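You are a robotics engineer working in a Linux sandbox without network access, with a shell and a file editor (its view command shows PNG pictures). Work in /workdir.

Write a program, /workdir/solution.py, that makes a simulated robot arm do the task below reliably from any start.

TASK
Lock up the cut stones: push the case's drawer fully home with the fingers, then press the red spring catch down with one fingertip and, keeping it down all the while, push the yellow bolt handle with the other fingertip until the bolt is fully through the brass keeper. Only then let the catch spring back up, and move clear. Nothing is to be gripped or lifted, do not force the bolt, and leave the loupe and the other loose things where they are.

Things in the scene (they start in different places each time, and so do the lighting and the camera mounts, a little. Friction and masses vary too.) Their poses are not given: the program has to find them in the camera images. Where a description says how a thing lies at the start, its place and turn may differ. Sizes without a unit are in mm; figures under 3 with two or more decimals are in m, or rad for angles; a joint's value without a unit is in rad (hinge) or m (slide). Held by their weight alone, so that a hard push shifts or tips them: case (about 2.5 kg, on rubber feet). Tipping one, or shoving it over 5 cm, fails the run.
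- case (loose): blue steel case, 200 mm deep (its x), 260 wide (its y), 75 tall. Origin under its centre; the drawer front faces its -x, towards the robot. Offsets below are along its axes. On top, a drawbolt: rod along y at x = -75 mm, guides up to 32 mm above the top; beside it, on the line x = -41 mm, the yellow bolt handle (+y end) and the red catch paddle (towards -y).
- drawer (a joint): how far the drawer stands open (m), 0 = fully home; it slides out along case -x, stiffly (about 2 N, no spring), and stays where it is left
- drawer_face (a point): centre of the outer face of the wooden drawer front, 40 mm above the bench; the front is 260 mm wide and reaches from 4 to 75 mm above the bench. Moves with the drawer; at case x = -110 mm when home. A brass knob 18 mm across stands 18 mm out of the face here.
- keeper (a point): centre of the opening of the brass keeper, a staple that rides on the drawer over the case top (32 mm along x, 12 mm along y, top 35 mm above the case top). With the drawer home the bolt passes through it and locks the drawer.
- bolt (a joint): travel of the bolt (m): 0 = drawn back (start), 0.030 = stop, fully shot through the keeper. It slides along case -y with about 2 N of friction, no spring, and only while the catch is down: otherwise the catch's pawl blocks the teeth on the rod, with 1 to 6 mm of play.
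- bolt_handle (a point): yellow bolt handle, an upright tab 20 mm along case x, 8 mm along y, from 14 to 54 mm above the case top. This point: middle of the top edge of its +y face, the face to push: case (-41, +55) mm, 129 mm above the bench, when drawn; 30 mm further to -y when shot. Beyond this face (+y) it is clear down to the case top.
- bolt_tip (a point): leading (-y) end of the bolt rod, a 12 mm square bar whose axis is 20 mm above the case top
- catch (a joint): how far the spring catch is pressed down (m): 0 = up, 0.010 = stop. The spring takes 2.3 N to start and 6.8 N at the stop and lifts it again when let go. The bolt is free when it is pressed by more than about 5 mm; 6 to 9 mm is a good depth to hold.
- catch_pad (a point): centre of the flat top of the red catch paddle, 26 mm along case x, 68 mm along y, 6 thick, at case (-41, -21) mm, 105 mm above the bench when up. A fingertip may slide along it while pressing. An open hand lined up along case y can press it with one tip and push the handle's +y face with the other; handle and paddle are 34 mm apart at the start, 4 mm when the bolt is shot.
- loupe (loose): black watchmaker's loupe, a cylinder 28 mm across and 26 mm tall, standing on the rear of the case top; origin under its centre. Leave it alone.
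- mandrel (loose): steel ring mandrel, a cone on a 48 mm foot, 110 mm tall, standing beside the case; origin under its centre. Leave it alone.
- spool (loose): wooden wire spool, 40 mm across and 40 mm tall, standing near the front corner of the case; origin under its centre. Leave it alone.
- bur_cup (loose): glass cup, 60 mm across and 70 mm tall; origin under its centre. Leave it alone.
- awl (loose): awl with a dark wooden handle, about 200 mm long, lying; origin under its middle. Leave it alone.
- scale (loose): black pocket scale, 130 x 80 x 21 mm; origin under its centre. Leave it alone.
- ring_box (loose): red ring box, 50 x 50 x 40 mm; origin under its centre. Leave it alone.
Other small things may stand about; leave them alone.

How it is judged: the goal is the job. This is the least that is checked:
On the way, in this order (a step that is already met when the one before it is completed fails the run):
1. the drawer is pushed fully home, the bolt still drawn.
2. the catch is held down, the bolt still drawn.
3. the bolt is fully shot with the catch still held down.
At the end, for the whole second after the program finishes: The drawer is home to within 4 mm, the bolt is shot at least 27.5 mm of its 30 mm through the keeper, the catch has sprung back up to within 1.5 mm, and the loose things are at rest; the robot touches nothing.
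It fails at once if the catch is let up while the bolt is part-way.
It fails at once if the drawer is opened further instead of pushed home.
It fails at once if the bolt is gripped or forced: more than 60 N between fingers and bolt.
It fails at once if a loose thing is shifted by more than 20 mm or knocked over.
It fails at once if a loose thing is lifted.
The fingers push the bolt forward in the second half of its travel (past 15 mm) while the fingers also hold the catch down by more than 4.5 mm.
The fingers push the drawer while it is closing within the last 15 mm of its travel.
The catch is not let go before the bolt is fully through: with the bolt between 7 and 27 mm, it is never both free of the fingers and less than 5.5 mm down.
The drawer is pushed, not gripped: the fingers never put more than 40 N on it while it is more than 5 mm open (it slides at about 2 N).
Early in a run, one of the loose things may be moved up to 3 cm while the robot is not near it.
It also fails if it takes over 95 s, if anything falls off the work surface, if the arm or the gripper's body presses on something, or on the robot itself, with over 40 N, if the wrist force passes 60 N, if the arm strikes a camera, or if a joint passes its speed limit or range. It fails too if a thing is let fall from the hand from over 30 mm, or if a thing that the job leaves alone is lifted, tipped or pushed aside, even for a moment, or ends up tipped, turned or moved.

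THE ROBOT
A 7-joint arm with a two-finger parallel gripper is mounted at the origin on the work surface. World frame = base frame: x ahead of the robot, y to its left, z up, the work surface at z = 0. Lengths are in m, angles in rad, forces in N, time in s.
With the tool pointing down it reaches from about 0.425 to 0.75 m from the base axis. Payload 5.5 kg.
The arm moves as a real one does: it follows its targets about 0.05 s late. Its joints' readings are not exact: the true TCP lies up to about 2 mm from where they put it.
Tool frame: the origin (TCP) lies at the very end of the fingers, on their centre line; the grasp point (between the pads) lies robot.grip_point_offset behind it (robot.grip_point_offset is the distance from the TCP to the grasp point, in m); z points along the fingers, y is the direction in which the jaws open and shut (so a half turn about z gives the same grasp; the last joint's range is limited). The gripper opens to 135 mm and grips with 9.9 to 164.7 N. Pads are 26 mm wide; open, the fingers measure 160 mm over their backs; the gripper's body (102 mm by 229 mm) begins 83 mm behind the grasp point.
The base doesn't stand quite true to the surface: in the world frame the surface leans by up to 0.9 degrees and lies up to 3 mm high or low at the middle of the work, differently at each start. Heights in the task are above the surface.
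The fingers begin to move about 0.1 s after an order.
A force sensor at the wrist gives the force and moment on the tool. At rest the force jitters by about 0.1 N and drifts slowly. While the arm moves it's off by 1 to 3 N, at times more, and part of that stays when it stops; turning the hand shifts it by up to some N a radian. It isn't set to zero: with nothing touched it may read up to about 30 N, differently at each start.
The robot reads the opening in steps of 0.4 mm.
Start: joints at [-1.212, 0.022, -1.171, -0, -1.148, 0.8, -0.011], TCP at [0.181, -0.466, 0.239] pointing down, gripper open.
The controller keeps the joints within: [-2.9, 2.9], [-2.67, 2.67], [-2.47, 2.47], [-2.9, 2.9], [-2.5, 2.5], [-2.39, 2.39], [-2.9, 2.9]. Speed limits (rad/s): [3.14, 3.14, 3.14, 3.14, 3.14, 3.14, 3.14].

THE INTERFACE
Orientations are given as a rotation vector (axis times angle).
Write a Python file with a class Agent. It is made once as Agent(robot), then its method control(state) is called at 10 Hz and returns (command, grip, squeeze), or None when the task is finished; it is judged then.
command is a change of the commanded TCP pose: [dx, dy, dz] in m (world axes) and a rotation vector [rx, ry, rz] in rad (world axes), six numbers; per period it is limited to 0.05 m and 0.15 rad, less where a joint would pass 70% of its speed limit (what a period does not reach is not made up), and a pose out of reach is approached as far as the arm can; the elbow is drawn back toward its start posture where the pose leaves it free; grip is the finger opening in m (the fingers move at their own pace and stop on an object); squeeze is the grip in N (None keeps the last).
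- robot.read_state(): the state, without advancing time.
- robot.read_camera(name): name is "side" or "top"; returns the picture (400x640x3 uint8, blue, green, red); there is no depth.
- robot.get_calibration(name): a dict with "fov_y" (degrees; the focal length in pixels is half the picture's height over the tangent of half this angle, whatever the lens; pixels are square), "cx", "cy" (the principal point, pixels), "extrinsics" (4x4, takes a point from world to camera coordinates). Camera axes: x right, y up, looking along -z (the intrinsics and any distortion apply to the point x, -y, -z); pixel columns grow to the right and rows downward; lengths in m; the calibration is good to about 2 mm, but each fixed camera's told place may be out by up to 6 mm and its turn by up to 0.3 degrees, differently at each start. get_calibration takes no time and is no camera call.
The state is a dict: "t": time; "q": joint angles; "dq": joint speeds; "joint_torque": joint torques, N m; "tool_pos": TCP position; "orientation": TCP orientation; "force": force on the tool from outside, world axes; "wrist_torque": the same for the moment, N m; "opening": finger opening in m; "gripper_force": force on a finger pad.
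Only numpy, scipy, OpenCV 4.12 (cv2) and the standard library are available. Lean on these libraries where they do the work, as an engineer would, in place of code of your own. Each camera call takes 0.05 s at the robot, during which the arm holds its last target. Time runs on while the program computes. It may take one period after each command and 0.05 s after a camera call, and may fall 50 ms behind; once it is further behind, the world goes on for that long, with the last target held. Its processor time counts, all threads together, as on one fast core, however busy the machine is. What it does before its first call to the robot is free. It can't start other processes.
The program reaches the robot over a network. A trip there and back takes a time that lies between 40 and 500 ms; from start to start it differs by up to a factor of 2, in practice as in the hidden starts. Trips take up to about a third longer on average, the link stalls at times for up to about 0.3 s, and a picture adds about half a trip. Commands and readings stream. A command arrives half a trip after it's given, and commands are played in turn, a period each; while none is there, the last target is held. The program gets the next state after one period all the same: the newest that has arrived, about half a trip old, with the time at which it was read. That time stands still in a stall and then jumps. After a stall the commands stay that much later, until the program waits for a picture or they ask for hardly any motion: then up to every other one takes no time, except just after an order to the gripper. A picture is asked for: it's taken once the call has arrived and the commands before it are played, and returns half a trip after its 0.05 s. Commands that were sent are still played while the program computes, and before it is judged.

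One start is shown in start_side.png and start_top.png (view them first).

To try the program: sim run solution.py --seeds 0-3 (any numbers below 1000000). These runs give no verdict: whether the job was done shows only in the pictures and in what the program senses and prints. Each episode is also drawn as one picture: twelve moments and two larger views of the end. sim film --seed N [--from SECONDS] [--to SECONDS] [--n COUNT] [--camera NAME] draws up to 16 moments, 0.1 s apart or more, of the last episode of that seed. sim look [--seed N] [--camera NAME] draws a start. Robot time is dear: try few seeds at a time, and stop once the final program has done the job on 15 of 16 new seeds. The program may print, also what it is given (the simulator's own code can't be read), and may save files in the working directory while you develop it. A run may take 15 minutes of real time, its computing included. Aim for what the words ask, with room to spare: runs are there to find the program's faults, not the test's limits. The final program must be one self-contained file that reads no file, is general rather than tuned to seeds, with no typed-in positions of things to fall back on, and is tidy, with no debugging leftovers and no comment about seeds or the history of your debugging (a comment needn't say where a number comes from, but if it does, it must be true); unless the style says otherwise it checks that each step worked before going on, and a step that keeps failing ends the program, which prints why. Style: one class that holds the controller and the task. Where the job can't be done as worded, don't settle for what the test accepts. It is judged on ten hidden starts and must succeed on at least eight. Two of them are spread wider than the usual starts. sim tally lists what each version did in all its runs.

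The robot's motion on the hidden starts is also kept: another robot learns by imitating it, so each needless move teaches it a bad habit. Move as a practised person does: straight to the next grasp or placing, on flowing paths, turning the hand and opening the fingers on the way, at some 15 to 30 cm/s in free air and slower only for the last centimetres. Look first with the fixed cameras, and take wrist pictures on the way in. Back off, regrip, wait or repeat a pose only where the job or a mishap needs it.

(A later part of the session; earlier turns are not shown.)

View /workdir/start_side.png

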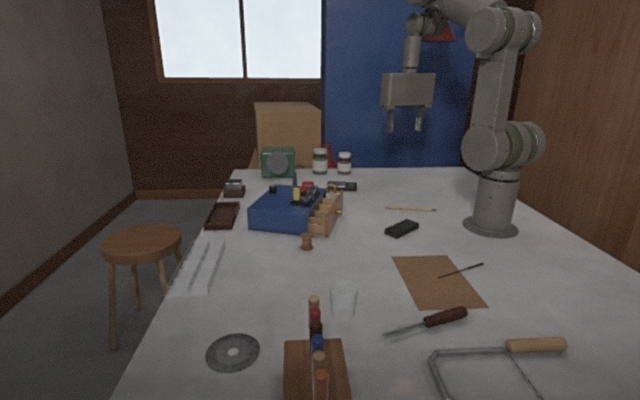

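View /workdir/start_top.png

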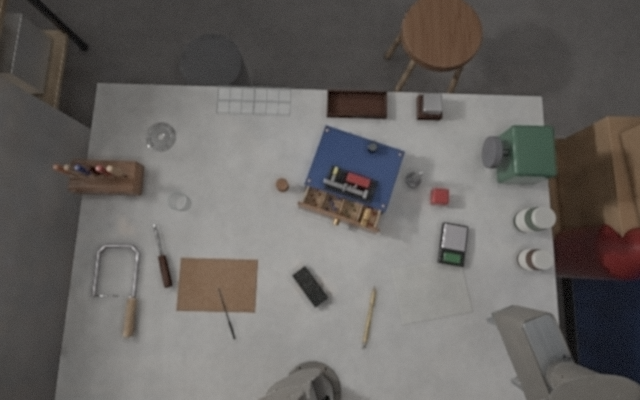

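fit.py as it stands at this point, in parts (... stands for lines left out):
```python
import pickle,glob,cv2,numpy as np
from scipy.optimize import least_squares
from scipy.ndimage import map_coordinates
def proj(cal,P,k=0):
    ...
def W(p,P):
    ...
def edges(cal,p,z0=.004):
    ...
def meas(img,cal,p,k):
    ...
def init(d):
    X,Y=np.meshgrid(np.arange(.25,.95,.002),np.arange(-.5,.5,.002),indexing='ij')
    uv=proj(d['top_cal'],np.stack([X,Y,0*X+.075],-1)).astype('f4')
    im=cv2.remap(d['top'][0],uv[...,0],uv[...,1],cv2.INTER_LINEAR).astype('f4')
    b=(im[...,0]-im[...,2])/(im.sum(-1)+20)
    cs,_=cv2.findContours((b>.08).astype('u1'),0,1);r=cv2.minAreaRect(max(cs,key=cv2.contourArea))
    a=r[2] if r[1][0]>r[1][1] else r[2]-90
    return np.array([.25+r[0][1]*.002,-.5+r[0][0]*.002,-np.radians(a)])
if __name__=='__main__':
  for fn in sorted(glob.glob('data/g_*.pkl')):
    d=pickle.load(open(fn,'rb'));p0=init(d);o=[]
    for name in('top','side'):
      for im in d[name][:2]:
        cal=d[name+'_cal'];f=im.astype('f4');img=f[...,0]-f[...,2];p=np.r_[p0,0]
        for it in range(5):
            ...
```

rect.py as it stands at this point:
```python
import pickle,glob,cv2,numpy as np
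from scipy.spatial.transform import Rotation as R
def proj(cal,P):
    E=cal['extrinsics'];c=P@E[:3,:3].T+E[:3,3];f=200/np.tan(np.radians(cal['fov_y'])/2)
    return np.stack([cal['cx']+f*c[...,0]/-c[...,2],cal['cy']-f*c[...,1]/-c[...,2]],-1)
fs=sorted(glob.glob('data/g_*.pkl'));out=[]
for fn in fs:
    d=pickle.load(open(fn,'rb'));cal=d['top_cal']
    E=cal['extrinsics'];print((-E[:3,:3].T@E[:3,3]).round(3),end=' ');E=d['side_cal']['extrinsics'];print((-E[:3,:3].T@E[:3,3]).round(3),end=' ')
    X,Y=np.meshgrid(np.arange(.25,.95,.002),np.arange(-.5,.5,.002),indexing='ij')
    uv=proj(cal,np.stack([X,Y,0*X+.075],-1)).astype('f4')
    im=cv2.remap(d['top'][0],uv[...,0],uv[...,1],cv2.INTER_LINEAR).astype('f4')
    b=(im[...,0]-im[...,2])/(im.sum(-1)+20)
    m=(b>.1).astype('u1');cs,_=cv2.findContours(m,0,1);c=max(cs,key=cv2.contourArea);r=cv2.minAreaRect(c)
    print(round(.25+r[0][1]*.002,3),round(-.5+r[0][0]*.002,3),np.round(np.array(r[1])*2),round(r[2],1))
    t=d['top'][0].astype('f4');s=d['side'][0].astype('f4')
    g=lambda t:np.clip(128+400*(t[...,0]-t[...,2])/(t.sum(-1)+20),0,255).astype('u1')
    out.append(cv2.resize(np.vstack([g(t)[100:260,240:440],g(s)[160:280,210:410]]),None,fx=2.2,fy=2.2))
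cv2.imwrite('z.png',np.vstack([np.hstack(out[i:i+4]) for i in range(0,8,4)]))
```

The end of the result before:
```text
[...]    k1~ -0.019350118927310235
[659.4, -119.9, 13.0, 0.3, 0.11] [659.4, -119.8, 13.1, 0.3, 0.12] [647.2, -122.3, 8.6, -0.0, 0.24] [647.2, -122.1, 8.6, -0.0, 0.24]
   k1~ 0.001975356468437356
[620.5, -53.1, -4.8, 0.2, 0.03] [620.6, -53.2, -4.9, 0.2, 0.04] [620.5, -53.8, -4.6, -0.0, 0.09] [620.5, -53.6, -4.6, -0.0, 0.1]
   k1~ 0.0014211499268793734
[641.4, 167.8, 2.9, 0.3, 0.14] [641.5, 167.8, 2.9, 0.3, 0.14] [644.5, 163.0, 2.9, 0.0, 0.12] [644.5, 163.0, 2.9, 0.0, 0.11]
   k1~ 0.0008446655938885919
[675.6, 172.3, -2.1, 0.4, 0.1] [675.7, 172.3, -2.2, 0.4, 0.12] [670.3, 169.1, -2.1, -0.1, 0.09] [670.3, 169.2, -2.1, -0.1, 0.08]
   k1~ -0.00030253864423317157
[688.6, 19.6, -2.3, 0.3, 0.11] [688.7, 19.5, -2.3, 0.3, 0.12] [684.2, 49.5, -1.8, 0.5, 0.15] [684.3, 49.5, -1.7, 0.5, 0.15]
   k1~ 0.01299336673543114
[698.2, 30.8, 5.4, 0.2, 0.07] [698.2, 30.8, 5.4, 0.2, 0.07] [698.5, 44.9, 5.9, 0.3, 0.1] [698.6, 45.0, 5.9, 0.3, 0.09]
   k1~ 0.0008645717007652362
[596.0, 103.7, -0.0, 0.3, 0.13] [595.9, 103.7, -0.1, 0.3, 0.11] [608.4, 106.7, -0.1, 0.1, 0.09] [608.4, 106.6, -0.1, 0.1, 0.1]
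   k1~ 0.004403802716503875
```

```bash
cd /workdir; python3 - <<'E'
src=open('fit.py').read().split("if __name__")[0]
src+='''
from scipy.spatial.transform import Rotation as R
import time
def locate(d):
    p0=init(d);o=[]
    for name in('top','side'):
        cal=d[name+'_cal'];f=d[name][0].astype('f4');img=f[...,0]-f[...,2];p=np.r_[p0,0]
        for it in range(4):
            P,uv,n=meas(img,cal,p,0)
            p=least_squares(lambda p:((proj(cal,W(p,P))-uv)*n).sum(1)-p[3],p,loss='soft_l1',f_scale=.3).x
        o.append(p[:3])
    f=d['top'][0].astype('f4');img=(f[...,2]-f[...,0])/(f.sum(-1)+20)
    xs=np.arange(-.23,-.1,.001);X,Y=np.meshgrid(xs,np.r_[-.06:-.02:.004,.02:.12:.004],indexing='ij')
    uv=proj(d['top_cal'],W(o[0],np.stack([X,Y,0*X+.004],-1)));v=np.median(map_coordinates(img,[uv[...,1],uv[...,0]],order=1),1)
    x=xs[np.argmax(v>(np.median(v[:15])+v.max())/2)]
    return o,-.11-x
class Agent:
    def __init__(s,r):
        s.r=r;s.g=s.task();s.log=[];s.grip=.062;s.sq=10;s.ph='';s.pics=[]
    def control(s,st):
        s.st=st
        try: c=next(s.g)
        except StopIteration:
            pickle.dump(dict(log=s.log,pics=s.pics,case=s.case,o=s.o,dr=s.dr),open('data/e_%d.pkl'%(time.time()*1000),'wb'));return None
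        s.log.append((s.ph,st,s.p.copy(),s.yaw));return c,s.grip,s.sq
    def look(s):
        d={}
        for n in('top','side'): d[n]=[s.r.read_camera(n)];d[n+'_cal']=s.r.get_calibration(n)
        d['st']=s.r.read_state();s.pics.append(d);return d
    def step(s,p,yaw=None):
        yaw=s.yaw if yaw is None else yaw
        c=np.r_[p-s.p,0,0,yaw-s.yaw];s.p=np.array(p);s.yaw=yaw;return c
    def go(s,P,T):
        a=s.p.copy();b=W(s.case,np.array(P));n=int(T*10)
        for i in range(1,n+1):
            u=i/n;yield s.step(a+(b-a)*u*u*(3-2*u))
    def wait(s,n):
        for i in range(n): yield s.step(s.p)
    def loc(s): return W([0,0,-s.case[2]],s.p-[s.case[0],s.case[1],0])
    def guard(s,dr,v,F,dist):
        dr=W([0,0,s.case[2]],np.array(dr,float));f0=s.st['force']
        for i in range(int(dist/v*10)):
            if -(s.st['force']-f0)@dr>F: break
            yield s.step(s.p+dr*v*.1)
    def task(s):
        s.p=s.st['tool_pos'].copy();M=R.from_rotvec(s.st['orientation']).as_matrix();s.yaw=np.arctan2(M[1,1],M[0,1])
        s.o,s.dr=locate(s.look());s.case=s.o[0].copy();s.case[0]=(s.o[0][0]+s.o[1][0])/2;print(s.o,s.dr,s.yaw)
        b=W(s.case,np.array([-.11-s.dr-.03,0,.13]));a=s.p.copy();y0=s.yaw
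        pol=lambda p:np.array([np.hypot(*p[:2]),np.arctan2(p[1],p[0]),p[2]])
        s.ph='arc'
        for i in range(1,31):
            u=i/30;u=u*u*(3-2*u);q=pol(a)+(pol(b)-pol(a))*u
            yield s.step(np.array([q[0]*np.cos(q[1]),q[0]*np.sin(q[1]),q[2]]),y0+(s.case[2]+np.pi/2-y0)*u)
        s.ph='down';yield from s.go([-.11-s.dr-.03,0,.05],1.);yield from s.wait(8)
        print(locate(s.look()),s.p,s.st['tool_pos'],s.st['q'])
        s.ph='push';yield from s.go([-.14,0,.05],2.)
        s.ph='home';yield from s.guard([1,0,0],.006,7,.035);yield from s.wait(10);print('home',s.loc())
        h=s.loc();s.ph='back';yield from s.go(h-[.008,0,0],1.5);yield from s.wait(5);s.look()
        s.ph='over';yield from s.go([h[0]-.008,0,.145],1);yield from s.go([-.041,.037,.145],1);yield from s.go([-.041,.037,.116],.8);yield from s.wait(8);s.look()
        s.ph='press';yield from s.guard([0,0,-1],.005,6,.03);yield from s.wait(10);s.look();print('press',s.loc())
        s.ph='slide';yield from s.guard([0,-1,0],.008,13,.055);yield from s.wait(10);s.look();print('slide',s.loc())
        s.ph='off';yield from s.go(s.loc()+[0,.006,0],1);yield from s.go(s.loc()+[0,0,.08],1);yield from s.wait(5);s.look()
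'''
open('exp.py','w').write(src)
E
sim run exp.py --seeds 6
cat > plot.py <<'E'
import pickle,glob,sys,numpy as np
from fit import W
np.set_printoptions(precision=1,suppress=True,linewidth=200,floatmode='fixed')
d=pickle.load(open(sorted(glob.glob('data/e_*.pkl'))[int(sys.argv[1])],'rb'));c=d['case'];f0=d['log'][0][1]['force']
L=lambda p:W([0,0,-c[2]],p-[c[0],c[1],0])*1000
for ph,st,p,y in d['log']:
    if len(sys.argv)>2 and ph not in sys.argv[2:]:continue
    print(ph,'%.2f'%st['t'],L(p),L(st['tool_pos']),W([0,0,-c[2]],st['force']-f0),'%.1f %.1f'%(st['opening']*1000,st['gripper_force']))
E
python3 plot.py -1
```

```text
seed 6: ran (34.04 s, 0.05 s of it while the program computed)
  peaks (forces smoothed over 0.04 s; joint_speed as a share of its limit): {'wrist_N': 32.98, 'joint_speed': 0.18}
  printed:
    [array([ 0.62056026, -0.05313847, -0.08339742]), array([ 0.62055409, -0.05378696, -0.0792536 ])] 0.057999999999999954 0.36981441797664705
    ([array([ 0.62086203, -0.05291662, -0.08518996]), array([ 0.62060258, -0.0536787 , -0.07863564])], np.float64(0.03199999999999993)) [ 0.42324533 -0.03664492  0.05      ] [ 0.42425226 -0.0369276   0.05052494] [-1.00287399e-01 -1.79192636e-01 -1.74350398e+00  8.11502518e-05
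     -1.15255317e+00  4.22926390e-01 -1.71197372e-02]
    home [-1.19000000e-01  1.05411576e-16  5.00000000e-02]
    press [-0.041  0.037  0.095]
    slide [-0.041   0.0298  0.095 ]
seed 6 drawn, picture: /workdir/pics/film_13_6.png
1 run
arc 0.00 [-402.5 -446.9  237.6] [-404.0 -447.9  238.0] [0.0 0.0 0.0] 135.3 0.0
arc 0.89 [-398.1 -443.9  236.6] [-404.0 -447.9  238.0] [0.1 0.1 0.2] 135.3 0.0
arc 0.99 [-391.1 -439.0  234.9] [-404.0 -447.9  238.0] [0.1 0.1 0.0] 135.3 0.0
arc 1.09 [-381.8 -432.2  232.7] [-404.0 -447.9  238.0] [-0.0 -0.0  0.2] 135.3 0.0
arc 1.20 [-370.6 -423.6  230.0] [-403.3 -447.6  238.0] [-1.1 -0.6  0.6] 132.0 0.0
arc 1.29 [-357.8 -413.1  226.7] [-399.3 -445.6  238.7] [-0.8 -1.7  0.6] 116.5 0.0
arc 1.39 [-343.7 -400.7  223.1] [-391.8 -441.5  237.8] [-1.0 -0.9  0.2] 96.9 0.0
arc 1.49 [-328.9 -386.4  219.0] [-382.4 -434.7  235.0] [-1.8 -1.0  0.3] 76.5 0.0
arc 1.59 [-313.6 -370.4  214.6] [-371.3 -425.4  231.6] [-1.1 -1.2  1.1] 64.1 0.0
arc 1.70 [-298.2 -352.7  210.0] [-357.5 -413.8  227.9] [-1.3 -0.5 -0.1] 62.2 0.0
arc 1.80 [-283.1 -333.4  205.1] [-343.4 -401.5  224.3] [-0.7 -0.1  0.3] 62.2 0.0
arc 1.90 [-268.6 -312.7  200.0] [-329.1 -387.8  220.4] [-1.8 -1.0  0.1] 61.8 0.0
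arc 1.99 [-255.0 -290.8  194.7] [-315.9 -374.1  216.6] [-0.6 -0.7 -0.2] 61.8 0.0
arc 2.09 [-242.5 -267.9  189.4] [-300.5 -356.7  212.0] [-1.2  0.5  0.3] 61.8 0.0
arc 2.20 [-231.3 -244.4  184.0] [-284.1 -336.0  206.7] [-0.9 -0.3 -0.9] 61.8 0.0
arc 2.29 [-221.5 -220.4  178.6] [-270.6 -317.2  202.1] [-0.7  0.1  0.2] 61.8 0.0
arc 2.39 [-213.2 -196.3  173.3] [-256.8 -295.5  196.9] [-0.8  0.4 -0.6] 61.8 0.0
arc 2.50 [-206.5 -172.5  168.0] [-243.1 -270.8  191.1] [ 0.5 -1.2  0.8] 61.8 0.0
arc 2.59 [-201.2 -149.1  162.9] [-232.6 -249.3  186.2] [-0.2  0.0  0.6] 61.8 0.0
arc 2.70 [-197.4 -126.6  158.0] [-221.7 -223.4  180.4] [-0.5  0.5  0.2] 61.8 0.0
arc 2.79 [-194.9 -105.2  153.3] [-213.9 -201.3  175.5] [-0.2 -0.4  0.3] 61.8 0.0
arc 2.89 [-193.5  -85.1  148.9] [-206.9 -177.3  170.2] [-1.2 -0.6 -0.5] 61.8 0.0
arc 3.00 [-193.0  -66.6  144.9] [-201.0 -151.9  164.6] [-0.7  0.1 -0.3] 61.8 0.0
arc 3.10 [-193.3  -50.0  141.2] [-197.0 -129.2  159.7] [-0.4  1.1  0.5] 61.8 0.0
arc 3.20 [-194.0  -35.5  138.0] [-194.4 -107.6  155.0] [-0.1  1.3  0.9] 61.8 0.0
arc 3.30 [-195.1  -23.2  135.2] [-192.9  -87.4  150.6] [-0.7  0.0 -0.0] 61.8 0.0
arc 3.40 [-196.2  -13.3  133.0] [-192.3  -68.7  146.5] [-1.1  1.0  0.4] 61.8 0.0
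arc 3.49 [-197.1   -6.0  131.4] [-192.5  -53.2  143.1] [-0.7  0.7 -0.2] 61.8 0.0
arc 3.60 [-197.8   -1.5  130.4] [-193.3  -37.1  139.5] [-0.8  0.5  0.2] 61.8 0.0
arc 3.70 [-198.0   -0.0  130.0] [-194.3  -24.5  136.7] [-1.3  0.9 -0.2] 61.8 0.0
down 3.80 [-198.0   -0.0  127.8] [-195.6  -14.4  134.2] [-0.9  1.0 -0.1] 61.8 0.0
down 3.89 [-198.0   -0.0  121.7] [-196.7   -7.4  132.4] [-0.8  1.2 -0.2] 61.8 0.0
down 3.99 [-198.0   -0.0  112.7] [-197.4   -2.5  131.2] [-1.2  1.0 -0.3] 61.8 0.0
down 4.10 [-198.0   -0.0  101.8] [-197.9   -0.3  130.6] [-0.6  0.3  0.7] 61.8 0.0
down 4.20 [-198.0   -0.0   90.0] [-198.5   -0.2  128.5] [-0.0 -0.1  1.3] 61.8 0.0
down 4.30 [-198.0   -0.0   78.2] [-200.2   -0.1  122.9] [-1.6  0.1  1.2] 61.8 0.0
down 4.40 [-198.0   -0.0   67.3] [-199.7   -0.2  114.7] [-0.6  0.4  0.4] 61.8 0.0
down 4.50 [-198.0   -0.0   58.3] [-198.3   -0.2  104.9] [-0.5 -0.7  0.3] 61.8 0.0
down 4.59 [-198.0   -0.0   52.2] [-197.5   -0.2   95.0] [-1.3 -0.7  0.9] 61.8 0.0
down 4.70 [-198.0   -0.0   50.0] [-197.4   -0.2   81.6] [-1.1 -0.4  0.2] 61.8 0.0
down 4.79 [-198.0   -0.0   50.0] [-197.7   -0.2   70.8] [-0.5 -0.3  0.0] 61.8 0.0
down 4.90 [-198.0   -0.0   50.0] [-197.8   -0.2   60.2] [-1.1  0.3 -1.0] 61.8 0.0
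down 5.00 [-198.0   -0.0   50.0] [-197.9   -0.2   53.5] [-1.0 -0.2 -0.9] 61.8 0.0
down 5.10 [-198.0   -0.0   50.0] [-197.9   -0.2   50.7] [-0.8 -0.3 -0.6] 61.8 0.0
down 5.20 [-198.0   -0.0   50.0] [-197.8   -0.2   50.4] [-1.1 -0.2 -0.1] 61.8 0.0
down 5.30 [-198.0   -0.0   50.0] [-197.6   -0.2   50.5] [-1.1 -0.2 -0.0] 61.8 0.0
down 5.40 [-198.0   -0.0   50.0] [-197.4   -0.2   50.5] [-1.1 -0.2  0.2] 61.8 0.0
down 5.49 [-198.0   -0.0   50.0] [-197.2   -0.2   50.5] [-1.1 -0.2  0.4] 61.8 0.0
push 5.60 [-197.6    0.0   50.0] [-197.0   -0.2   50.5] [-1.2 -0.3  0.2] 61.8 0.0
push 6.59 [-196.4    0.0   50.0] [-198.1   -0.2   50.0] [-1.0 -0.4 -0.0] 61.8 0.0
push 6.69 [-194.5    0.0   50.0] [-198.1   -0.2   50.0] [-1.1 -0.5 -0.0] 61.8 0.0
push 6.79 [-192.0    0.0   50.0] [-198.2   -0.2   50.0] [-0.9 -0.4  0.1] 61.8 0.0
push 6.89 [-188.9    0.0   50.0] [-198.2   -0.2   50.0] [-1.1 -0.5  0.1] 61.8 0.0
push 6.99 [-185.5    0.0   50.0] [-197.5   -0.2   50.1] [-0.1 -0.4  1.0] 61.8 0.0
push 7.09 [-181.7    0.0   50.0] [-196.9   -0.2   49.1] [-1.8 -0.1 -0.0] 61.8 0.0
push 7.19 [-177.6    0.0   50.0] [-193.6   -0.3   49.5] [-0.9 -0.4  0.2] 61.8 0.0
push 7.28 [-173.3   -0.0   50.0] [-190.1   -0.3   49.9] [-0.7 -0.3  0.4] 61.8 0.0
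push 7.39 [-169.0   -0.0   50.0] [-185.9   -0.4   50.2] [-0.9 -0.0  0.5] 61.8 0.0
push 7.49 [-164.7    0.0   50.0] [-182.2   -0.4   50.3] [-3.2 -0.2  0.9] 61.8 1.3
push 7.59 [-160.4    0.0   50.0] [-178.7   -0.5   50.3] [-4.0  0.7  1.4] 61.8 1.3
push 7.68 [-156.3    0.0   50.0] [-174.4   -0.5   50.3] [-3.1  2.6 -0.2] 62.2 1.3
push 7.78 [-152.5   -0.0   50.0] [-169.9   -0.6   50.3] [-3.6  2.4 -1.0] 62.2 1.3
push 7.89 [-149.1    0.0   50.0] [-165.0   -0.7   50.3] [-3.8  2.0 -1.2] 62.2 1.3
push 7.99 [-146.0   -0.0   50.0] [-160.6   -0.8   50.3] [-3.5  1.4 -2.1] 62.2 1.2
push 8.08 [-143.5    0.0   50.0] [-156.8   -0.9   50.4] [-3.5  0.7 -2.1] 61.8 1.2
push 8.19 [-141.6    0.0   50.0] [-152.5   -0.8   50.4] [-3.4 -1.6 -1.5] 61.8 1.2
push 8.28 [-140.4    0.0   50.0] [-149.2   -0.6   50.5] [-3.3 -1.5 -1.5] 61.8 1.2
push 8.39 [-140.0    0.0   50.0] [-145.8   -0.5   50.6] [-3.2 -1.7 -1.1] 61.8 1.1
home 8.48 [-139.4    0.0   50.0] [-143.5   -0.4   50.6] [-3.0 -1.9 -0.8] 61.8 1.1
home 8.59 [-138.8    0.0   50.0] [-141.4   -0.4   50.6] [-3.0 -1.9 -0.4] 61.8 1.1
home 8.69 [-138.2    0.0   50.0] [-140.2   -0.3   50.6] [-2.9 -1.7 -0.3] 61.8 1.0
home 8.79 [-137.6    0.0   50.0] [-139.7   -0.3   50.6] [-3.0 -1.6 -0.4] 61.8 1.0
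home 8.89 [-137.0    0.0   50.0] [-139.3   -0.3   50.6] [-3.3 -1.9 -0.2] 61.8 1.0
home 8.98 [-136.4    0.0   50.0] [-138.7   -0.3   50.6] [-3.0 -1.6 -0.1] 61.8 1.0
home 9.08 [-135.8    0.0   50.0] [-138.1   -0.3   50.6] [-2.8 -1.7 -0.2] 61.8 1.0
home 9.19 [-135.2    0.0   50.0] [-137.5   -0.3   50.6] [-3.0 -2.1 -0.4] 61.8 1.0
home 9.29 [-134.6    0.0   50.0] [-136.9   -0.3   50.6] [-2.8 -2.4 -0.4] 61.8 1.0
home 9.39 [-134.0    0.0   50.0] [-136.3   -0.3   50.6] [-2.7 -2.6 -0.6] 61.8 1.0
home 9.49 [-133.4    0.0   50.0] [-135.7   -0.3   50.5] [-2.7 -2.5 -0.5] 61.8 1.0
home 9.59 [-132.8    0.0   50.0] [-135.1   -0.3   50.5] [-2.6 -2.4 -0.3] 61.8 1.0
home 9.69 [-132.2    0.0   50.0] [-134.5   -0.3   50.5] [-2.8 -2.3 -0.4] 61.8 1.0
home 9.78 [-131.6    0.0   50.0] [-133.9   -0.3   50.5] [-2.7 -2.2 -0.4] 61.8 1.0
home 9.88 [-131.0    0.0   50.0] [-133.3   -0.3   50.5] [-2.8 -2.1 -0.5] 61.8 1.0
home 9.99 [-130.4    0.0   50.0] [-132.7   -0.3   50.5] [-3.0 -1.8 -0.7] 61.8 1.0
home 10.08 [-129.8    0.0   50.0] [-132.1   -0.3   50.5] [-3.0 -1.6 -0.4] 61.8 1.0
home 10.19 [-129.2    0.0   50.0] [-131.5   -0.3   50.5] [-3.1 -1.8 -0.5] 61.8 1.0
home 10.29 [-128.6    0.0   50.0] [-130.9   -0.3   50.5] [-2.9 -1.9 -0.7] 61.8 1.0
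home 10.39 [-128.0    0.0   50.0] [-130.3   -0.3   50.5] [-3.3 -1.9 -0.9] 61.8 1.0
home 10.49 [-127.4    0.0   50.0] [-129.7   -0.3   50.5] [-3.1 -1.6 -0.9] 61.8 1.0
home 10.59 [-126.8    0.0   50.0] [-129.1   -0.3   50.5] [-3.2 -1.8 -0.7] 61.8 1.0
home 10.69 [-126.2    0.0   50.0] [-128.5   -0.3   50.5] [-3.5 -1.8 -0.8] 61.8 1.0
home 10.78 [-125.6    0.0   50.0] [-128.0   -0.3   50.5] [-3.4 -1.7 -0.9] 61.8 1.0
home 10.89 [-125.0    0.0   50.0] [-127.3   -0.3   50.5] [-3.4 -1.6 -1.0] 61.8 1.0
home 10.99 [-124.4    0.0   50.0] [-126.7   -0.3   50.5] [-3.5 -1.5 -1.2] 61.8 1.0
home 11.09 [-123.8    0.0   50.0] [-126.1   -0.3   50.5] [-3.5 -1.5 -1.3] 61.8 1.0
home 11.19 [-123.2    0.0   50.0] [-125.5   -0.3   50.5] [-3.2 -1.6 -1.4] 61.8 1.0
home 11.28 [-122.6    0.0   50.0] [-125.0   -0.3   50.5] [-3.2 -1.5 -1.3] 61.8 1.0
home 11.38 [-122.0    0.0   50.0] [-124.4   -0.3   50.5] [-3.2 -1.3 -1.3] 61.8 1.0
home 11.48 [-121.4    0.0   50.0] [-123.8   -0.3   50.5] [-3.0 -1.4 -1.3] 61.8 1.0
home 11.59 [-120.8    0.0   50.0] [-123.1   -0.3   50.5] [-2.9 -1.4 -1.5] 61.8 1.0
home 11.68 [-120.2    0.0   50.0] [-122.9   -0.3   50.5] [-4.6 -1.5 -0.3] 61.8 1.9
home 11.79 [-119.6    0.0   50.0] [-122.9   -0.3   50.5] [-6.9 -1.7  1.9] 61.8 3.0
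home 11.89 [-119.0    0.0   50.0] [-122.9   -0.3   50.5] [-8.6 -1.7  3.4] 61.8 3.9
home 11.99 [-119.0    0.0   50.0] [-122.9   -0.3   50.5] [-10.3  -2.0   5.1] 61.8 4.7
home 12.09 [-119.0    0.0   50.0] [-122.9   -0.3   50.5] [-12.0  -2.1   6.8] 61.8 5.6
home 12.18 [-119.0    0.0   50.0] [-122.9   -0.3   50.5] [-13.6  -2.2   8.3] 61.8 6.3
home 12.29 [-119.0    0.0   50.0] [-122.9   -0.3   50.5] [-15.0  -2.6  10.0] 61.8 7.1
home 12.39 [-119.0    0.0   50.0] [-122.9   -0.3   50.5] [-15.4  -2.5   9.9] 61.8 7.2
home 12.48 [-119.0    0.0   50.0] [-122.9   -0.3   50.5] [-15.4  -2.5   9.9] 61.8 7.3
home 12.58 [-119.0    0.0   50.0] [-122.9   -0.3   50.5] [-15.6  -2.5  10.0] 61.8 7.3
home 12.69 [-119.0    0.0   50.0] [-122.9   -0.3   50.5] [-15.9  -2.5  10.0] 61.8 7.5
home 12.78 [-119.0    0.0   50.0] [-122.9   -0.3   50.5] [-16.0  -2.5  10.2] 61.8 7.6
home 12.89 [-119.0    0.0   50.0] [-122.9   -0.3   50.5] [-16.2  -2.5  10.4] 61.8 7.7
back 12.99 [-119.1    0.0   50.0] [-122.9   -0.3   50.5] [-16.4  -2.4  10.4] 61.8 7.8
back 13.09 [-119.4    0.0   50.0] [-122.9   -0.3   50.5] [-16.6  -2.5  10.6] 61.8 7.9
back 13.19 [-119.8    0.0   50.0] [-122.7   -0.2   50.5] [-13.5  -0.9   8.0] 61.8 6.3
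back 13.29 [-120.4    0.0   50.0] [-122.7   -0.2   50.5] [-13.7  -1.0   8.2] 61.8 6.4
back 13.39 [-121.1    0.0   50.0] [-122.7   -0.2   50.5] [-13.7  -1.0   8.1] 61.8 6.4
back 13.48 [-121.8    0.0   50.0] [-122.7   -0.2   50.5] [-13.8  -1.0   8.3] 61.8 6.4
back 13.59 [-122.6    0.0   50.0] [-122.7   -0.2   50.5] [-13.8  -1.0   8.3] 61.8 6.4
back 13.69 [-123.4    0.0   50.0] [-122.7   -0.2   50.5] [-13.8  -1.1   8.2] 61.8 6.4
back 13.79 [-124.2    0.0   50.0] [-122.7   -0.2   50.5] [-13.7  -1.2   8.2] 61.8 6.4
back 13.89 [-124.9    0.0   50.0] [-122.7   -0.3   50.5] [-13.6  -1.0   8.3] 61.8 6.4
back 13.98 [-125.6    0.0   50.0] [-122.7   -0.3   50.5] [-13.6  -1.0   7.7] 61.8 6.5
back 14.09 [-126.2    0.0   50.0] [-122.9   -0.3   50.6] [-2.1 -0.7 -1.2] 61.8 0.6
back 14.19 [-126.6    0.0   50.0] [-122.8   -0.2   50.7] [-3.9 -0.1 -0.3] 61.8 1.5
back 14.29 [-126.9    0.0   50.0] [-122.9   -0.2   50.7] [-1.6 -0.2 -0.6] 61.8 0.4
back 14.39 [-127.0    0.0   50.0] [-123.4   -0.2   50.9] [-0.8 -0.1  0.4] 61.8 0.0
back 14.48 [-127.0    0.0   50.0] [-124.7   -0.2   50.9] [-0.9 -0.0  0.2] 61.8 0.0
back 14.59 [-127.0    0.0   50.0] [-125.8   -0.2   50.8] [-1.0  0.0  0.4] 61.8 0.0
back 14.69 [-127.0    0.0   50.0] [-126.3   -0.2   50.7] [-0.9 -0.2  0.4] 61.8 0.0
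back 14.78 [-127.0    0.0   50.0] [-126.6   -0.2   50.7] [-1.0 -0.1  0.3] 61.8 0.0
back 14.89 [-127.0    0.0   50.0] [-126.7   -0.2   50.6] [-0.9 -0.2  0.5] 61.8 0.0
over 14.98 [-127.0    0.0   52.7] [-126.8   -0.2   50.6] [-0.9 -0.3  0.5] 61.8 0.0
over 15.97 [-127.0    0.0   59.9] [-126.9   -0.2   50.5] [-0.8 -0.2  0.6] 61.8 0.0
over 16.07 [-127.0    0.0   70.5] [-126.9   -0.2   50.5] [-0.7 -0.2  0.4] 61.8 0.0
over 16.17 [-127.0    0.0   83.4] [-126.9   -0.2   50.5] [-0.8 -0.1  0.5] 61.8 0.0
over 16.27 [-127.0    0.0   97.5] [-127.6   -0.2   51.2] [-0.4 -0.3 -0.1] 61.8 0.0
over 16.38 [-127.0    0.0  111.6] [-127.2   -0.2   56.7] [-0.7 -0.2 -1.3] 61.8 0.0
over 16.48 [-127.0    0.0  124.5] [-127.3   -0.2   68.4] [-0.5 -0.0 -0.5] 61.8 0.0
over 16.57 [-127.0    0.0  135.1] [-126.9   -0.2   81.3] [-0.0 -0.0 -0.6] 61.8 0.0
over 16.67 [-127.0   -0.0  142.3] [-126.7   -0.2   96.1] [-0.2 -0.3  0.2] 61.8 0.0
over 16.77 [-127.0   -0.0  145.0] [-126.6   -0.2  111.8] [-0.7 -0.4  0.1] 61.8 0.0
over 16.87 [-124.6    1.0  145.0] [-126.6   -0.2  123.9] [-0.8  0.4  1.0] 61.8 0.0
over 16.98 [-118.1    3.8  145.0] [-126.6   -0.2  135.6] [-1.2 -0.3  1.2] 61.8 0.0
over 17.05 [-108.4    8.0  145.0] [-126.7   -0.2  141.3] [-0.9 -0.5  0.4] 61.8 0.0
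over 17.05 [-96.7  13.0 145.0] [-126.7   -0.2  141.3] [-0.9 -0.5  0.4] 61.8 0.0
over 17.27 [-84.0  18.5 145.0] [-125.2   -0.2  148.5] [-0.8  0.2  0.9] 61.8 0.0
over 17.38 [-71.3  24.0 145.0] [-124.8   -0.1  148.8] [-2.4 -0.6  0.3] 61.8 0.0
over 17.48 [-59.6  29.0 145.0] [-120.6    2.6  147.6] [-2.0 -0.3 -0.9] 61.8 0.0
over 17.57 [-49.9  33.2 145.0] [-110.1    6.9  146.8] [-0.8 -0.6 -0.8] 61.8 0.0
over 17.68 [-43.4  36.0 145.0] [-98.4  12.0 146.3] [-1.8 -0.4 -0.9] 61.8 0.0
over 17.77 [-41.0  37.0 145.0] [-85.8  17.5 146.2] [-0.5 -0.2  0.2] 61.8 0.0
over 17.87 [-41.0  37.0 143.8] [-74.1  22.6 146.1] [-0.0 -0.1 -0.0] 61.8 0.0
over 17.98 [-41.0  37.0 140.5] [-61.2  28.1 146.1] [-0.6 -0.1  0.2] 61.8 0.0
over 18.07 [-41.0  37.0 135.8] [-51.3  32.4 146.0] [0.2 0.0 0.6] 61.8 0.0
over 18.17 [-41.0  37.0 130.5] [-44.6  35.2 145.8] [ 0.2 -0.3  0.4] 61.8 0.0
over 18.27 [-41.0  37.0 125.2] [-41.4  36.6 145.6] [-0.1  0.1  0.6] 61.8 0.0
over 18.37 [-41.0  37.0 120.5] [-41.0  36.8 145.2] [-1.3 -0.1  0.5] 61.8 0.0
over 18.48 [-41.0  37.0 117.2] [-41.2  36.8 144.9] [-0.8 -0.0  2.0] 61.8 0.0
over 18.57 [-41.0  37.0 116.0] [-41.2  36.8 140.4] [-0.7 -0.1  0.3] 61.8 0.0
over 18.68 [-41.0  37.0 116.0] [-40.9  36.8 133.8] [-0.6 -0.5  0.3] 61.8 0.0
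over 18.77 [-41.0  37.0 116.0] [-41.1  36.8 127.3] [-0.6  0.0  0.4] 61.8 0.0
over 18.88 [-41.0  37.0 116.0] [-41.1  36.8 122.0] [-1.3 -0.5 -0.7] 61.8 0.0
over 18.97 [-41.0  37.0 116.0] [-41.1  36.8 118.5] [-1.0 -0.1  0.1] 61.8 0.0
over 19.07 [-41.0  37.0 116.0] [-41.1  36.8 116.7] [-1.1  0.1 -0.1] 61.8 0.0
over 19.18 [-41.0  37.0 116.0] [-40.8  36.8 116.5] [-0.8  0.2  0.2] 61.8 0.0
over 19.27 [-41.0  37.0 116.0] [-40.7  36.8 116.5] [-0.7  0.2  0.2] 61.8 0.0
over 19.38 [-41.0  37.0 116.0] [-40.6  36.8 116.5] [-0.6  0.2  0.3] 61.8 0.0
press 19.47 [-41.0  37.0 115.5] [-40.5  36.8 116.5] [-0.6  0.2  0.3] 61.8 0.0
press 20.45 [-41.0  37.0 115.0] [-41.2  36.8 115.7] [-0.7  0.1  0.5] 61.8 0.0
press 20.55 [-41.0  37.0 114.5] [-41.3  36.8 115.7] [-0.9 -0.1  0.6] 61.8 0.0
press 20.66 [-41.0  37.0 114.0] [-41.3  36.8 115.7] [-0.8 -0.1  0.5] 61.8 0.0
press 20.76 [-41.0  37.0 113.5] [-41.3  36.8 115.7] [-0.8 -0.0  0.6] 61.8 0.0
press 20.85 [-41.0  37.0 113.0] [-40.5  36.8 115.7] [-0.8 -0.2  0.5] 61.8 0.0
press 20.95 [-41.0  37.0 112.5] [-40.1  36.8 115.7] [-0.8 -0.0  0.3] 61.8 0.0
press 21.06 [-41.0  37.0 112.0] [-39.7  36.8 115.7] [-1.0 -0.3  0.2] 61.8 0.0
press 21.16 [-41.0  37.0 111.5] [-40.0  36.8 115.0] [-0.8 -0.2  0.0] 61.8 0.0
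press 21.26 [-41.0  37.0 111.0] [-40.4  36.8 114.1] [-0.8  0.1  0.2] 61.8 0.0
press 21.36 [-41.0  37.0 110.5] [-40.7  36.8 113.5] [-0.6 -0.2  0.4] 61.8 0.0
press 21.46 [-41.0  37.0 110.0] [-40.8  36.8 112.9] [-0.8 -0.1  0.6] 61.8 0.0
press 21.56 [-41.0  37.0 109.5] [-40.9  36.8 112.4] [-0.9 -0.3  0.4] 61.8 0.0
press 21.65 [-41.0  37.0 109.0] [-40.9  36.8 111.8] [-0.9 -0.1  0.4] 61.8 0.0
press 21.76 [-41.0  37.0 108.5] [-41.2  36.8 110.8] [-0.8 -0.3  0.7] 61.8 0.0
press 21.86 [-41.0  37.0 108.0] [-41.2  36.8 110.3] [-0.7  0.0  0.4] 61.8 0.0
press 21.95 [-41.0  37.0 107.5] [-41.2  36.8 109.9] [-0.7  0.2  0.3] 61.8 0.0
press 22.05 [-41.0  37.0 107.0] [-41.3  36.8 109.4] [-0.8  0.0  0.2] 61.8 0.0
press 22.16 [-41.0  37.0 106.5] [-41.3  36.8 108.9] [-1.1  0.0  0.4] 61.8 0.0
press 22.25 [-41.0  37.0 106.0] [-41.4  36.8 108.5] [-0.9  0.1  0.5] 61.8 0.0
press 22.36 [-41.0  37.0 105.5] [-41.4  36.7 107.9] [-1.2 -0.0  0.4] 61.8 0.0
press 22.46 [-41.0  37.0 105.0] [-41.5  36.7 107.4] [-1.1  0.2  0.2] 61.8 0.0
press 22.56 [-41.0  37.0 104.5] [-41.5  36.7 107.1] [-1.4  0.1  2.0] 61.8 0.9
press 22.66 [-41.0  37.0 104.0] [-41.5  36.7 106.6] [-1.4  0.2  1.8] 61.8 1.0
press 22.76 [-41.0  37.0 103.5] [-41.5  36.7 106.1] [-1.0  0.3  2.0] 61.8 1.2
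press 22.86 [-41.0  37.0 103.0] [-41.6  36.7 105.5] [-0.7  0.4  2.5] 61.8 1.3
press 22.95 [-41.0  37.0 102.5] [-41.5  36.7 105.1] [-1.9  0.2  2.8] 61.8 1.4
press 23.06 [-41.0  37.0 102.0] [-41.5  36.7 104.6] [-1.2  0.1  3.2] 61.8 1.5
press 23.16 [-41.0  37.0 101.5] [-41.5  36.7 104.0] [-2.8 -0.0  3.4] 61.8 1.6
press 23.26 [-41.0  37.0 101.0] [-41.5  36.7 103.5] [-2.8 -0.3  3.9] 61.8 1.7
press 23.35 [-41.0  37.0 100.5] [-41.5  36.7 103.0] [-3.1 -0.3  4.0] 61.8 1.8
press 23.46 [-41.0  37.0 100.0] [-41.5  36.7 102.5] [-3.5 -0.1  4.5] 61.8 2.0
press 23.55 [-41.0  37.0  99.5] [-41.4  36.7 102.1] [-5.3 -0.3  4.6] 61.8 2.1
press 23.65 [-41.0  37.0  99.0] [-41.4  36.7 101.5] [-5.0 -0.3  4.9] 61.8 2.2
press 23.76 [-41.0  37.0  98.5] [-41.4  36.7 101.0] [-5.3 -0.3  5.0] 61.8 2.3
press 23.86 [-41.0  37.0  98.0] [-41.4  36.7 100.5] [-5.5  0.0  5.2] 61.8 2.4
press 23.96 [-41.0  37.0  97.5] [-41.4  36.8 100.0] [-6.5 -0.2  5.0] 61.8 2.5
press 24.06 [-41.0  37.0  97.0] [-41.4  36.7  99.6] [-5.0 -0.2  5.4] 61.8 2.6
press 24.16 [-41.0  37.0  96.5] [-41.3  36.8  99.1] [-6.2 -0.3  5.8] 61.8 2.8
press 24.26 [-41.0  37.0  96.0] [-41.3  36.8  98.6] [-6.0 -0.3  5.9] 61.8 2.9
press 24.36 [-41.0  37.0  95.5] [-41.4  36.7  98.1] [-5.6 -0.2  6.1] 61.8 3.0
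press 24.46 [-41.0  37.0  95.0] [-41.4  36.7  97.6] [-5.8 -0.4  6.3] 61.8 3.1
press 24.56 [-41.0  37.0  95.0] [-41.4  36.7  97.2] [-6.7 -0.3  8.7] 61.8 4.4
press 24.65 [-41.0  37.0  95.0] [-41.4  36.7  97.0] [-7.9 -0.3 14.0] 61.8 7.0
press 24.76 [-41.0  37.0  95.0] [-41.4  36.7  96.9] [-8.8 -0.2 19.0] 61.8 9.4
press 24.86 [-41.0  37.0  95.0] [-41.4  36.7  96.9] [-9.5 -0.2 23.4] 61.8 11.6
press 24.96 [-41.0  37.0  95.0] [-41.4  36.7  96.9] [-9.5 -0.2 23.4] 61.8 11.6
press 25.05 [-41.0  37.0  95.0] [-41.4  36.7  96.8] [-9.6 -0.1 23.3] 61.8 11.5
press 25.16 [-41.0  37.0  95.0] [-41.4  36.7  96.9] [-9.6 -0.2 23.3] 61.8 11.5
press 25.26 [-41.0  37.0  95.0] [-41.4  36.7  96.8] [-9.7 -0.2 23.3] 61.8 11.5
press 25.36 [-41.0  37.0  95.0] [-41.4  36.7  96.9] [-9.6 -0.2 23.4] 61.8 11.5
press 25.46 [-41.0  37.0  95.0] [-41.4  36.7  96.9] [-9.6 -0.3 23.3] 61.8 11.5
slide 25.56 [-41.0  36.2  95.0] [-41.4  36.7  96.9] [-9.5 -0.3 23.3] 61.8 11.5
slide 26.54 [-41.0  35.4  95.0] [-41.4  36.7  96.9] [-9.6 -0.1 23.3] 61.8 11.5
slide 26.64 [-41.0  34.6  95.0] [-41.4  36.7  96.9] [-9.5 -0.1 23.3] 61.8 11.5
slide 26.73 [-41.0  33.8  95.0] [-41.4  36.7  96.8] [-9.6 -0.3 23.3] 61.8 11.5
slide 26.84 [-41.0  33.0  95.0] [-41.4  36.7  96.9] [-9.8 -0.3 23.3] 61.8 11.5
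slide 26.93 [-41.0  32.2  95.0] [-41.4  36.7  96.9] [-9.6 -0.2 23.4] 61.8 11.5
slide 27.04 [-41.0  31.4  95.0] [-41.4  36.6  96.9] [-10.6   1.6  24.1] 61.8 11.8
slide 27.14 [-41.0  30.6  95.0] [-41.4  36.4  96.8] [-11.2   6.9  24.4] 61.8 12.0
slide 27.24 [-41.0  29.8  95.0] [-41.4  36.1  96.8] [-12.1  11.4  24.9] 61.8 12.2
slide 27.34 [-41.0  29.8  95.0] [-41.4  35.9  96.8] [-12.6  15.7  25.6] 61.8 12.5
slide 27.43 [-41.0  29.8  95.0] [-41.4  35.6  96.8] [-10.4  15.8  23.7] 61.8 11.7
slide 27.54 [-41.0  29.8  95.0] [-40.9  34.8  96.8] [-10.6  16.7  23.7] 61.8 11.7
slide 27.64 [-41.0  29.8  95.0] [-40.6  34.1  96.9] [-9.1 16.4 23.1] 61.8 11.3
slide 27.74 [-41.0  29.8  95.0] [-40.5  34.0  96.9] [-9.5 16.7 23.1] 61.8 11.3
slide 27.84 [-41.0  29.8  95.0] [-40.5  34.0  96.8] [-9.7 16.7 23.0] 61.8 11.3
slide 27.94 [-41.0  29.8  95.0] [-40.5  34.0  96.8] [-9.5 16.6 23.1] 61.8 11.3
slide 28.03 [-41.0  29.8  95.0] [-40.5  34.0  96.9] [-9.6 16.6 23.0] 61.8 11.3
slide 28.14 [-41.0  29.8  95.0] [-40.5  34.0  96.8] [-9.7 16.6 23.1] 61.8 11.3
slide 28.24 [-41.0  29.8  95.0] [-40.5  34.0  96.9] [-9.6 16.6 23.1] 61.8 11.3
off 28.33 [-41.0  30.0  95.0] [-40.5  34.0  96.8] [-9.7 16.6 22.9] 61.8 11.3
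off 29.32 [-41.0  30.4  95.0] [-40.5  34.0  96.8] [-9.7 16.7 22.9] 61.8 11.3
off 29.43 [-41.0  31.1  95.0] [-40.5  34.0  96.8] [-9.6 16.6 22.9] 61.8 11.3
off 29.52 [-41.0  31.9  95.0] [-40.5  34.0  96.8] [-9.6 16.6 23.0] 61.8 11.3
off 29.62 [-41.0  32.8  95.0] [-40.5  34.0  96.8] [-9.7 16.5 22.8] 61.8 11.3
off 29.73 [-41.0  33.7  95.0] [-40.5  34.0  96.8] [-9.6 16.6 23.0] 61.8 11.3
off 29.82 [-41.0  34.5  95.0] [-40.5  34.0  96.8] [-9.6 16.6 22.9] 61.8 11.3
off 29.93 [-41.0  35.2  95.0] [-40.5  34.0  96.8] [-9.6 16.6 22.8] 61.8 11.3
off 30.02 [-41.0  35.6  95.0] [-40.5  34.0  96.8] [-9.5 16.7 23.0] 61.8 11.3
off 30.12 [-41.0  35.8  95.0] [-40.5  34.0  96.9] [-8.5 16.3 22.1] 61.8 11.0
off 30.22 [-41.0  35.8  97.2] [-40.5  34.2  96.9] [-7.8 12.0 21.8] 61.8 10.8
off 30.32 [-41.0  35.8 103.3] [-40.5  34.4  96.9] [-7.1  7.4 21.3] 61.8 10.6
off 30.43 [-41.0  35.8 112.3] [-40.5  34.6  96.9] [-6.7  5.3 21.1] 61.8 10.5
off 30.52 [-41.0  35.8 123.2] [-40.5  34.6  96.9] [-6.6  5.1 21.1] 61.8 10.4
off 30.62 [-41.0  35.8 135.0] [-40.5  34.6  96.9] [-6.5  5.1 20.8] 61.8 10.4
off 30.73 [-41.0  35.8 146.8] [-38.9  34.6  98.8] [-5.2  0.7  3.4] 61.8 2.7
off 30.82 [-41.0  35.8 157.7] [-37.5  34.6 105.5] [-2.4  0.0  1.3] 61.8 1.1
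off 30.93 [-41.0  35.8 166.7] [-38.6  34.6 117.2] [-0.4 -0.7 -0.1] 61.8 0.0
off 31.02 [-41.0  35.8 172.8] [-39.9  34.5 130.0] [-0.7  0.2 -0.2] 61.8 0.0
off 31.12 [-41.0  35.8 175.0] [-39.9  34.9 142.8] [-0.5 -0.5 -0.4] 61.8 0.0
off 31.22 [-41.0  35.8 175.0] [-40.0  35.3 155.5] [-0.8 -0.0  0.6] 61.8 0.0
off 31.32 [-41.0  35.8 175.0] [-40.2  35.5 165.6] [-1.3  0.3  1.0] 61.8 0.0
off 31.42 [-41.0  35.8 175.0] [-40.4  35.5 172.5] [-1.2 -0.1  0.9] 61.8 0.0
off 31.52 [-41.0  35.8 175.0] [-40.6  35.5 175.4] [-1.5 -0.4  0.8] 61.8 0.0
off 31.62 [-41.0  35.8 175.0] [-40.7  35.6 175.5] [-1.3 -0.2 -0.0] 61.8 0.0
```

View /workdir/pics/film_13_6.png

```bash
cd /workdir; cat > pics.py <<'E'
import pickle,glob,sys,numpy as np,cv2
d=pickle.load(open(sorted(glob.glob('data/e_*.pkl'))[int(sys.argv[1])],'rb'))
o=[np.vstack([cv2.resize(p['side'][0][90:260,230:400],None,fx=3.5,fy=3.5,interpolation=cv2.INTER_CUBIC),cv2.resize(p['top'][0][110:280,260:430],None,fx=3.5,fy=3.5,interpolation=cv2.INTER_CUBIC)]) for p in [d['pics'][i] for i in (1,2,4)]]
cv2.imwrite('z.png',np.hstack(o))
E
python3 pics.py -1
```

View /workdir/z.png

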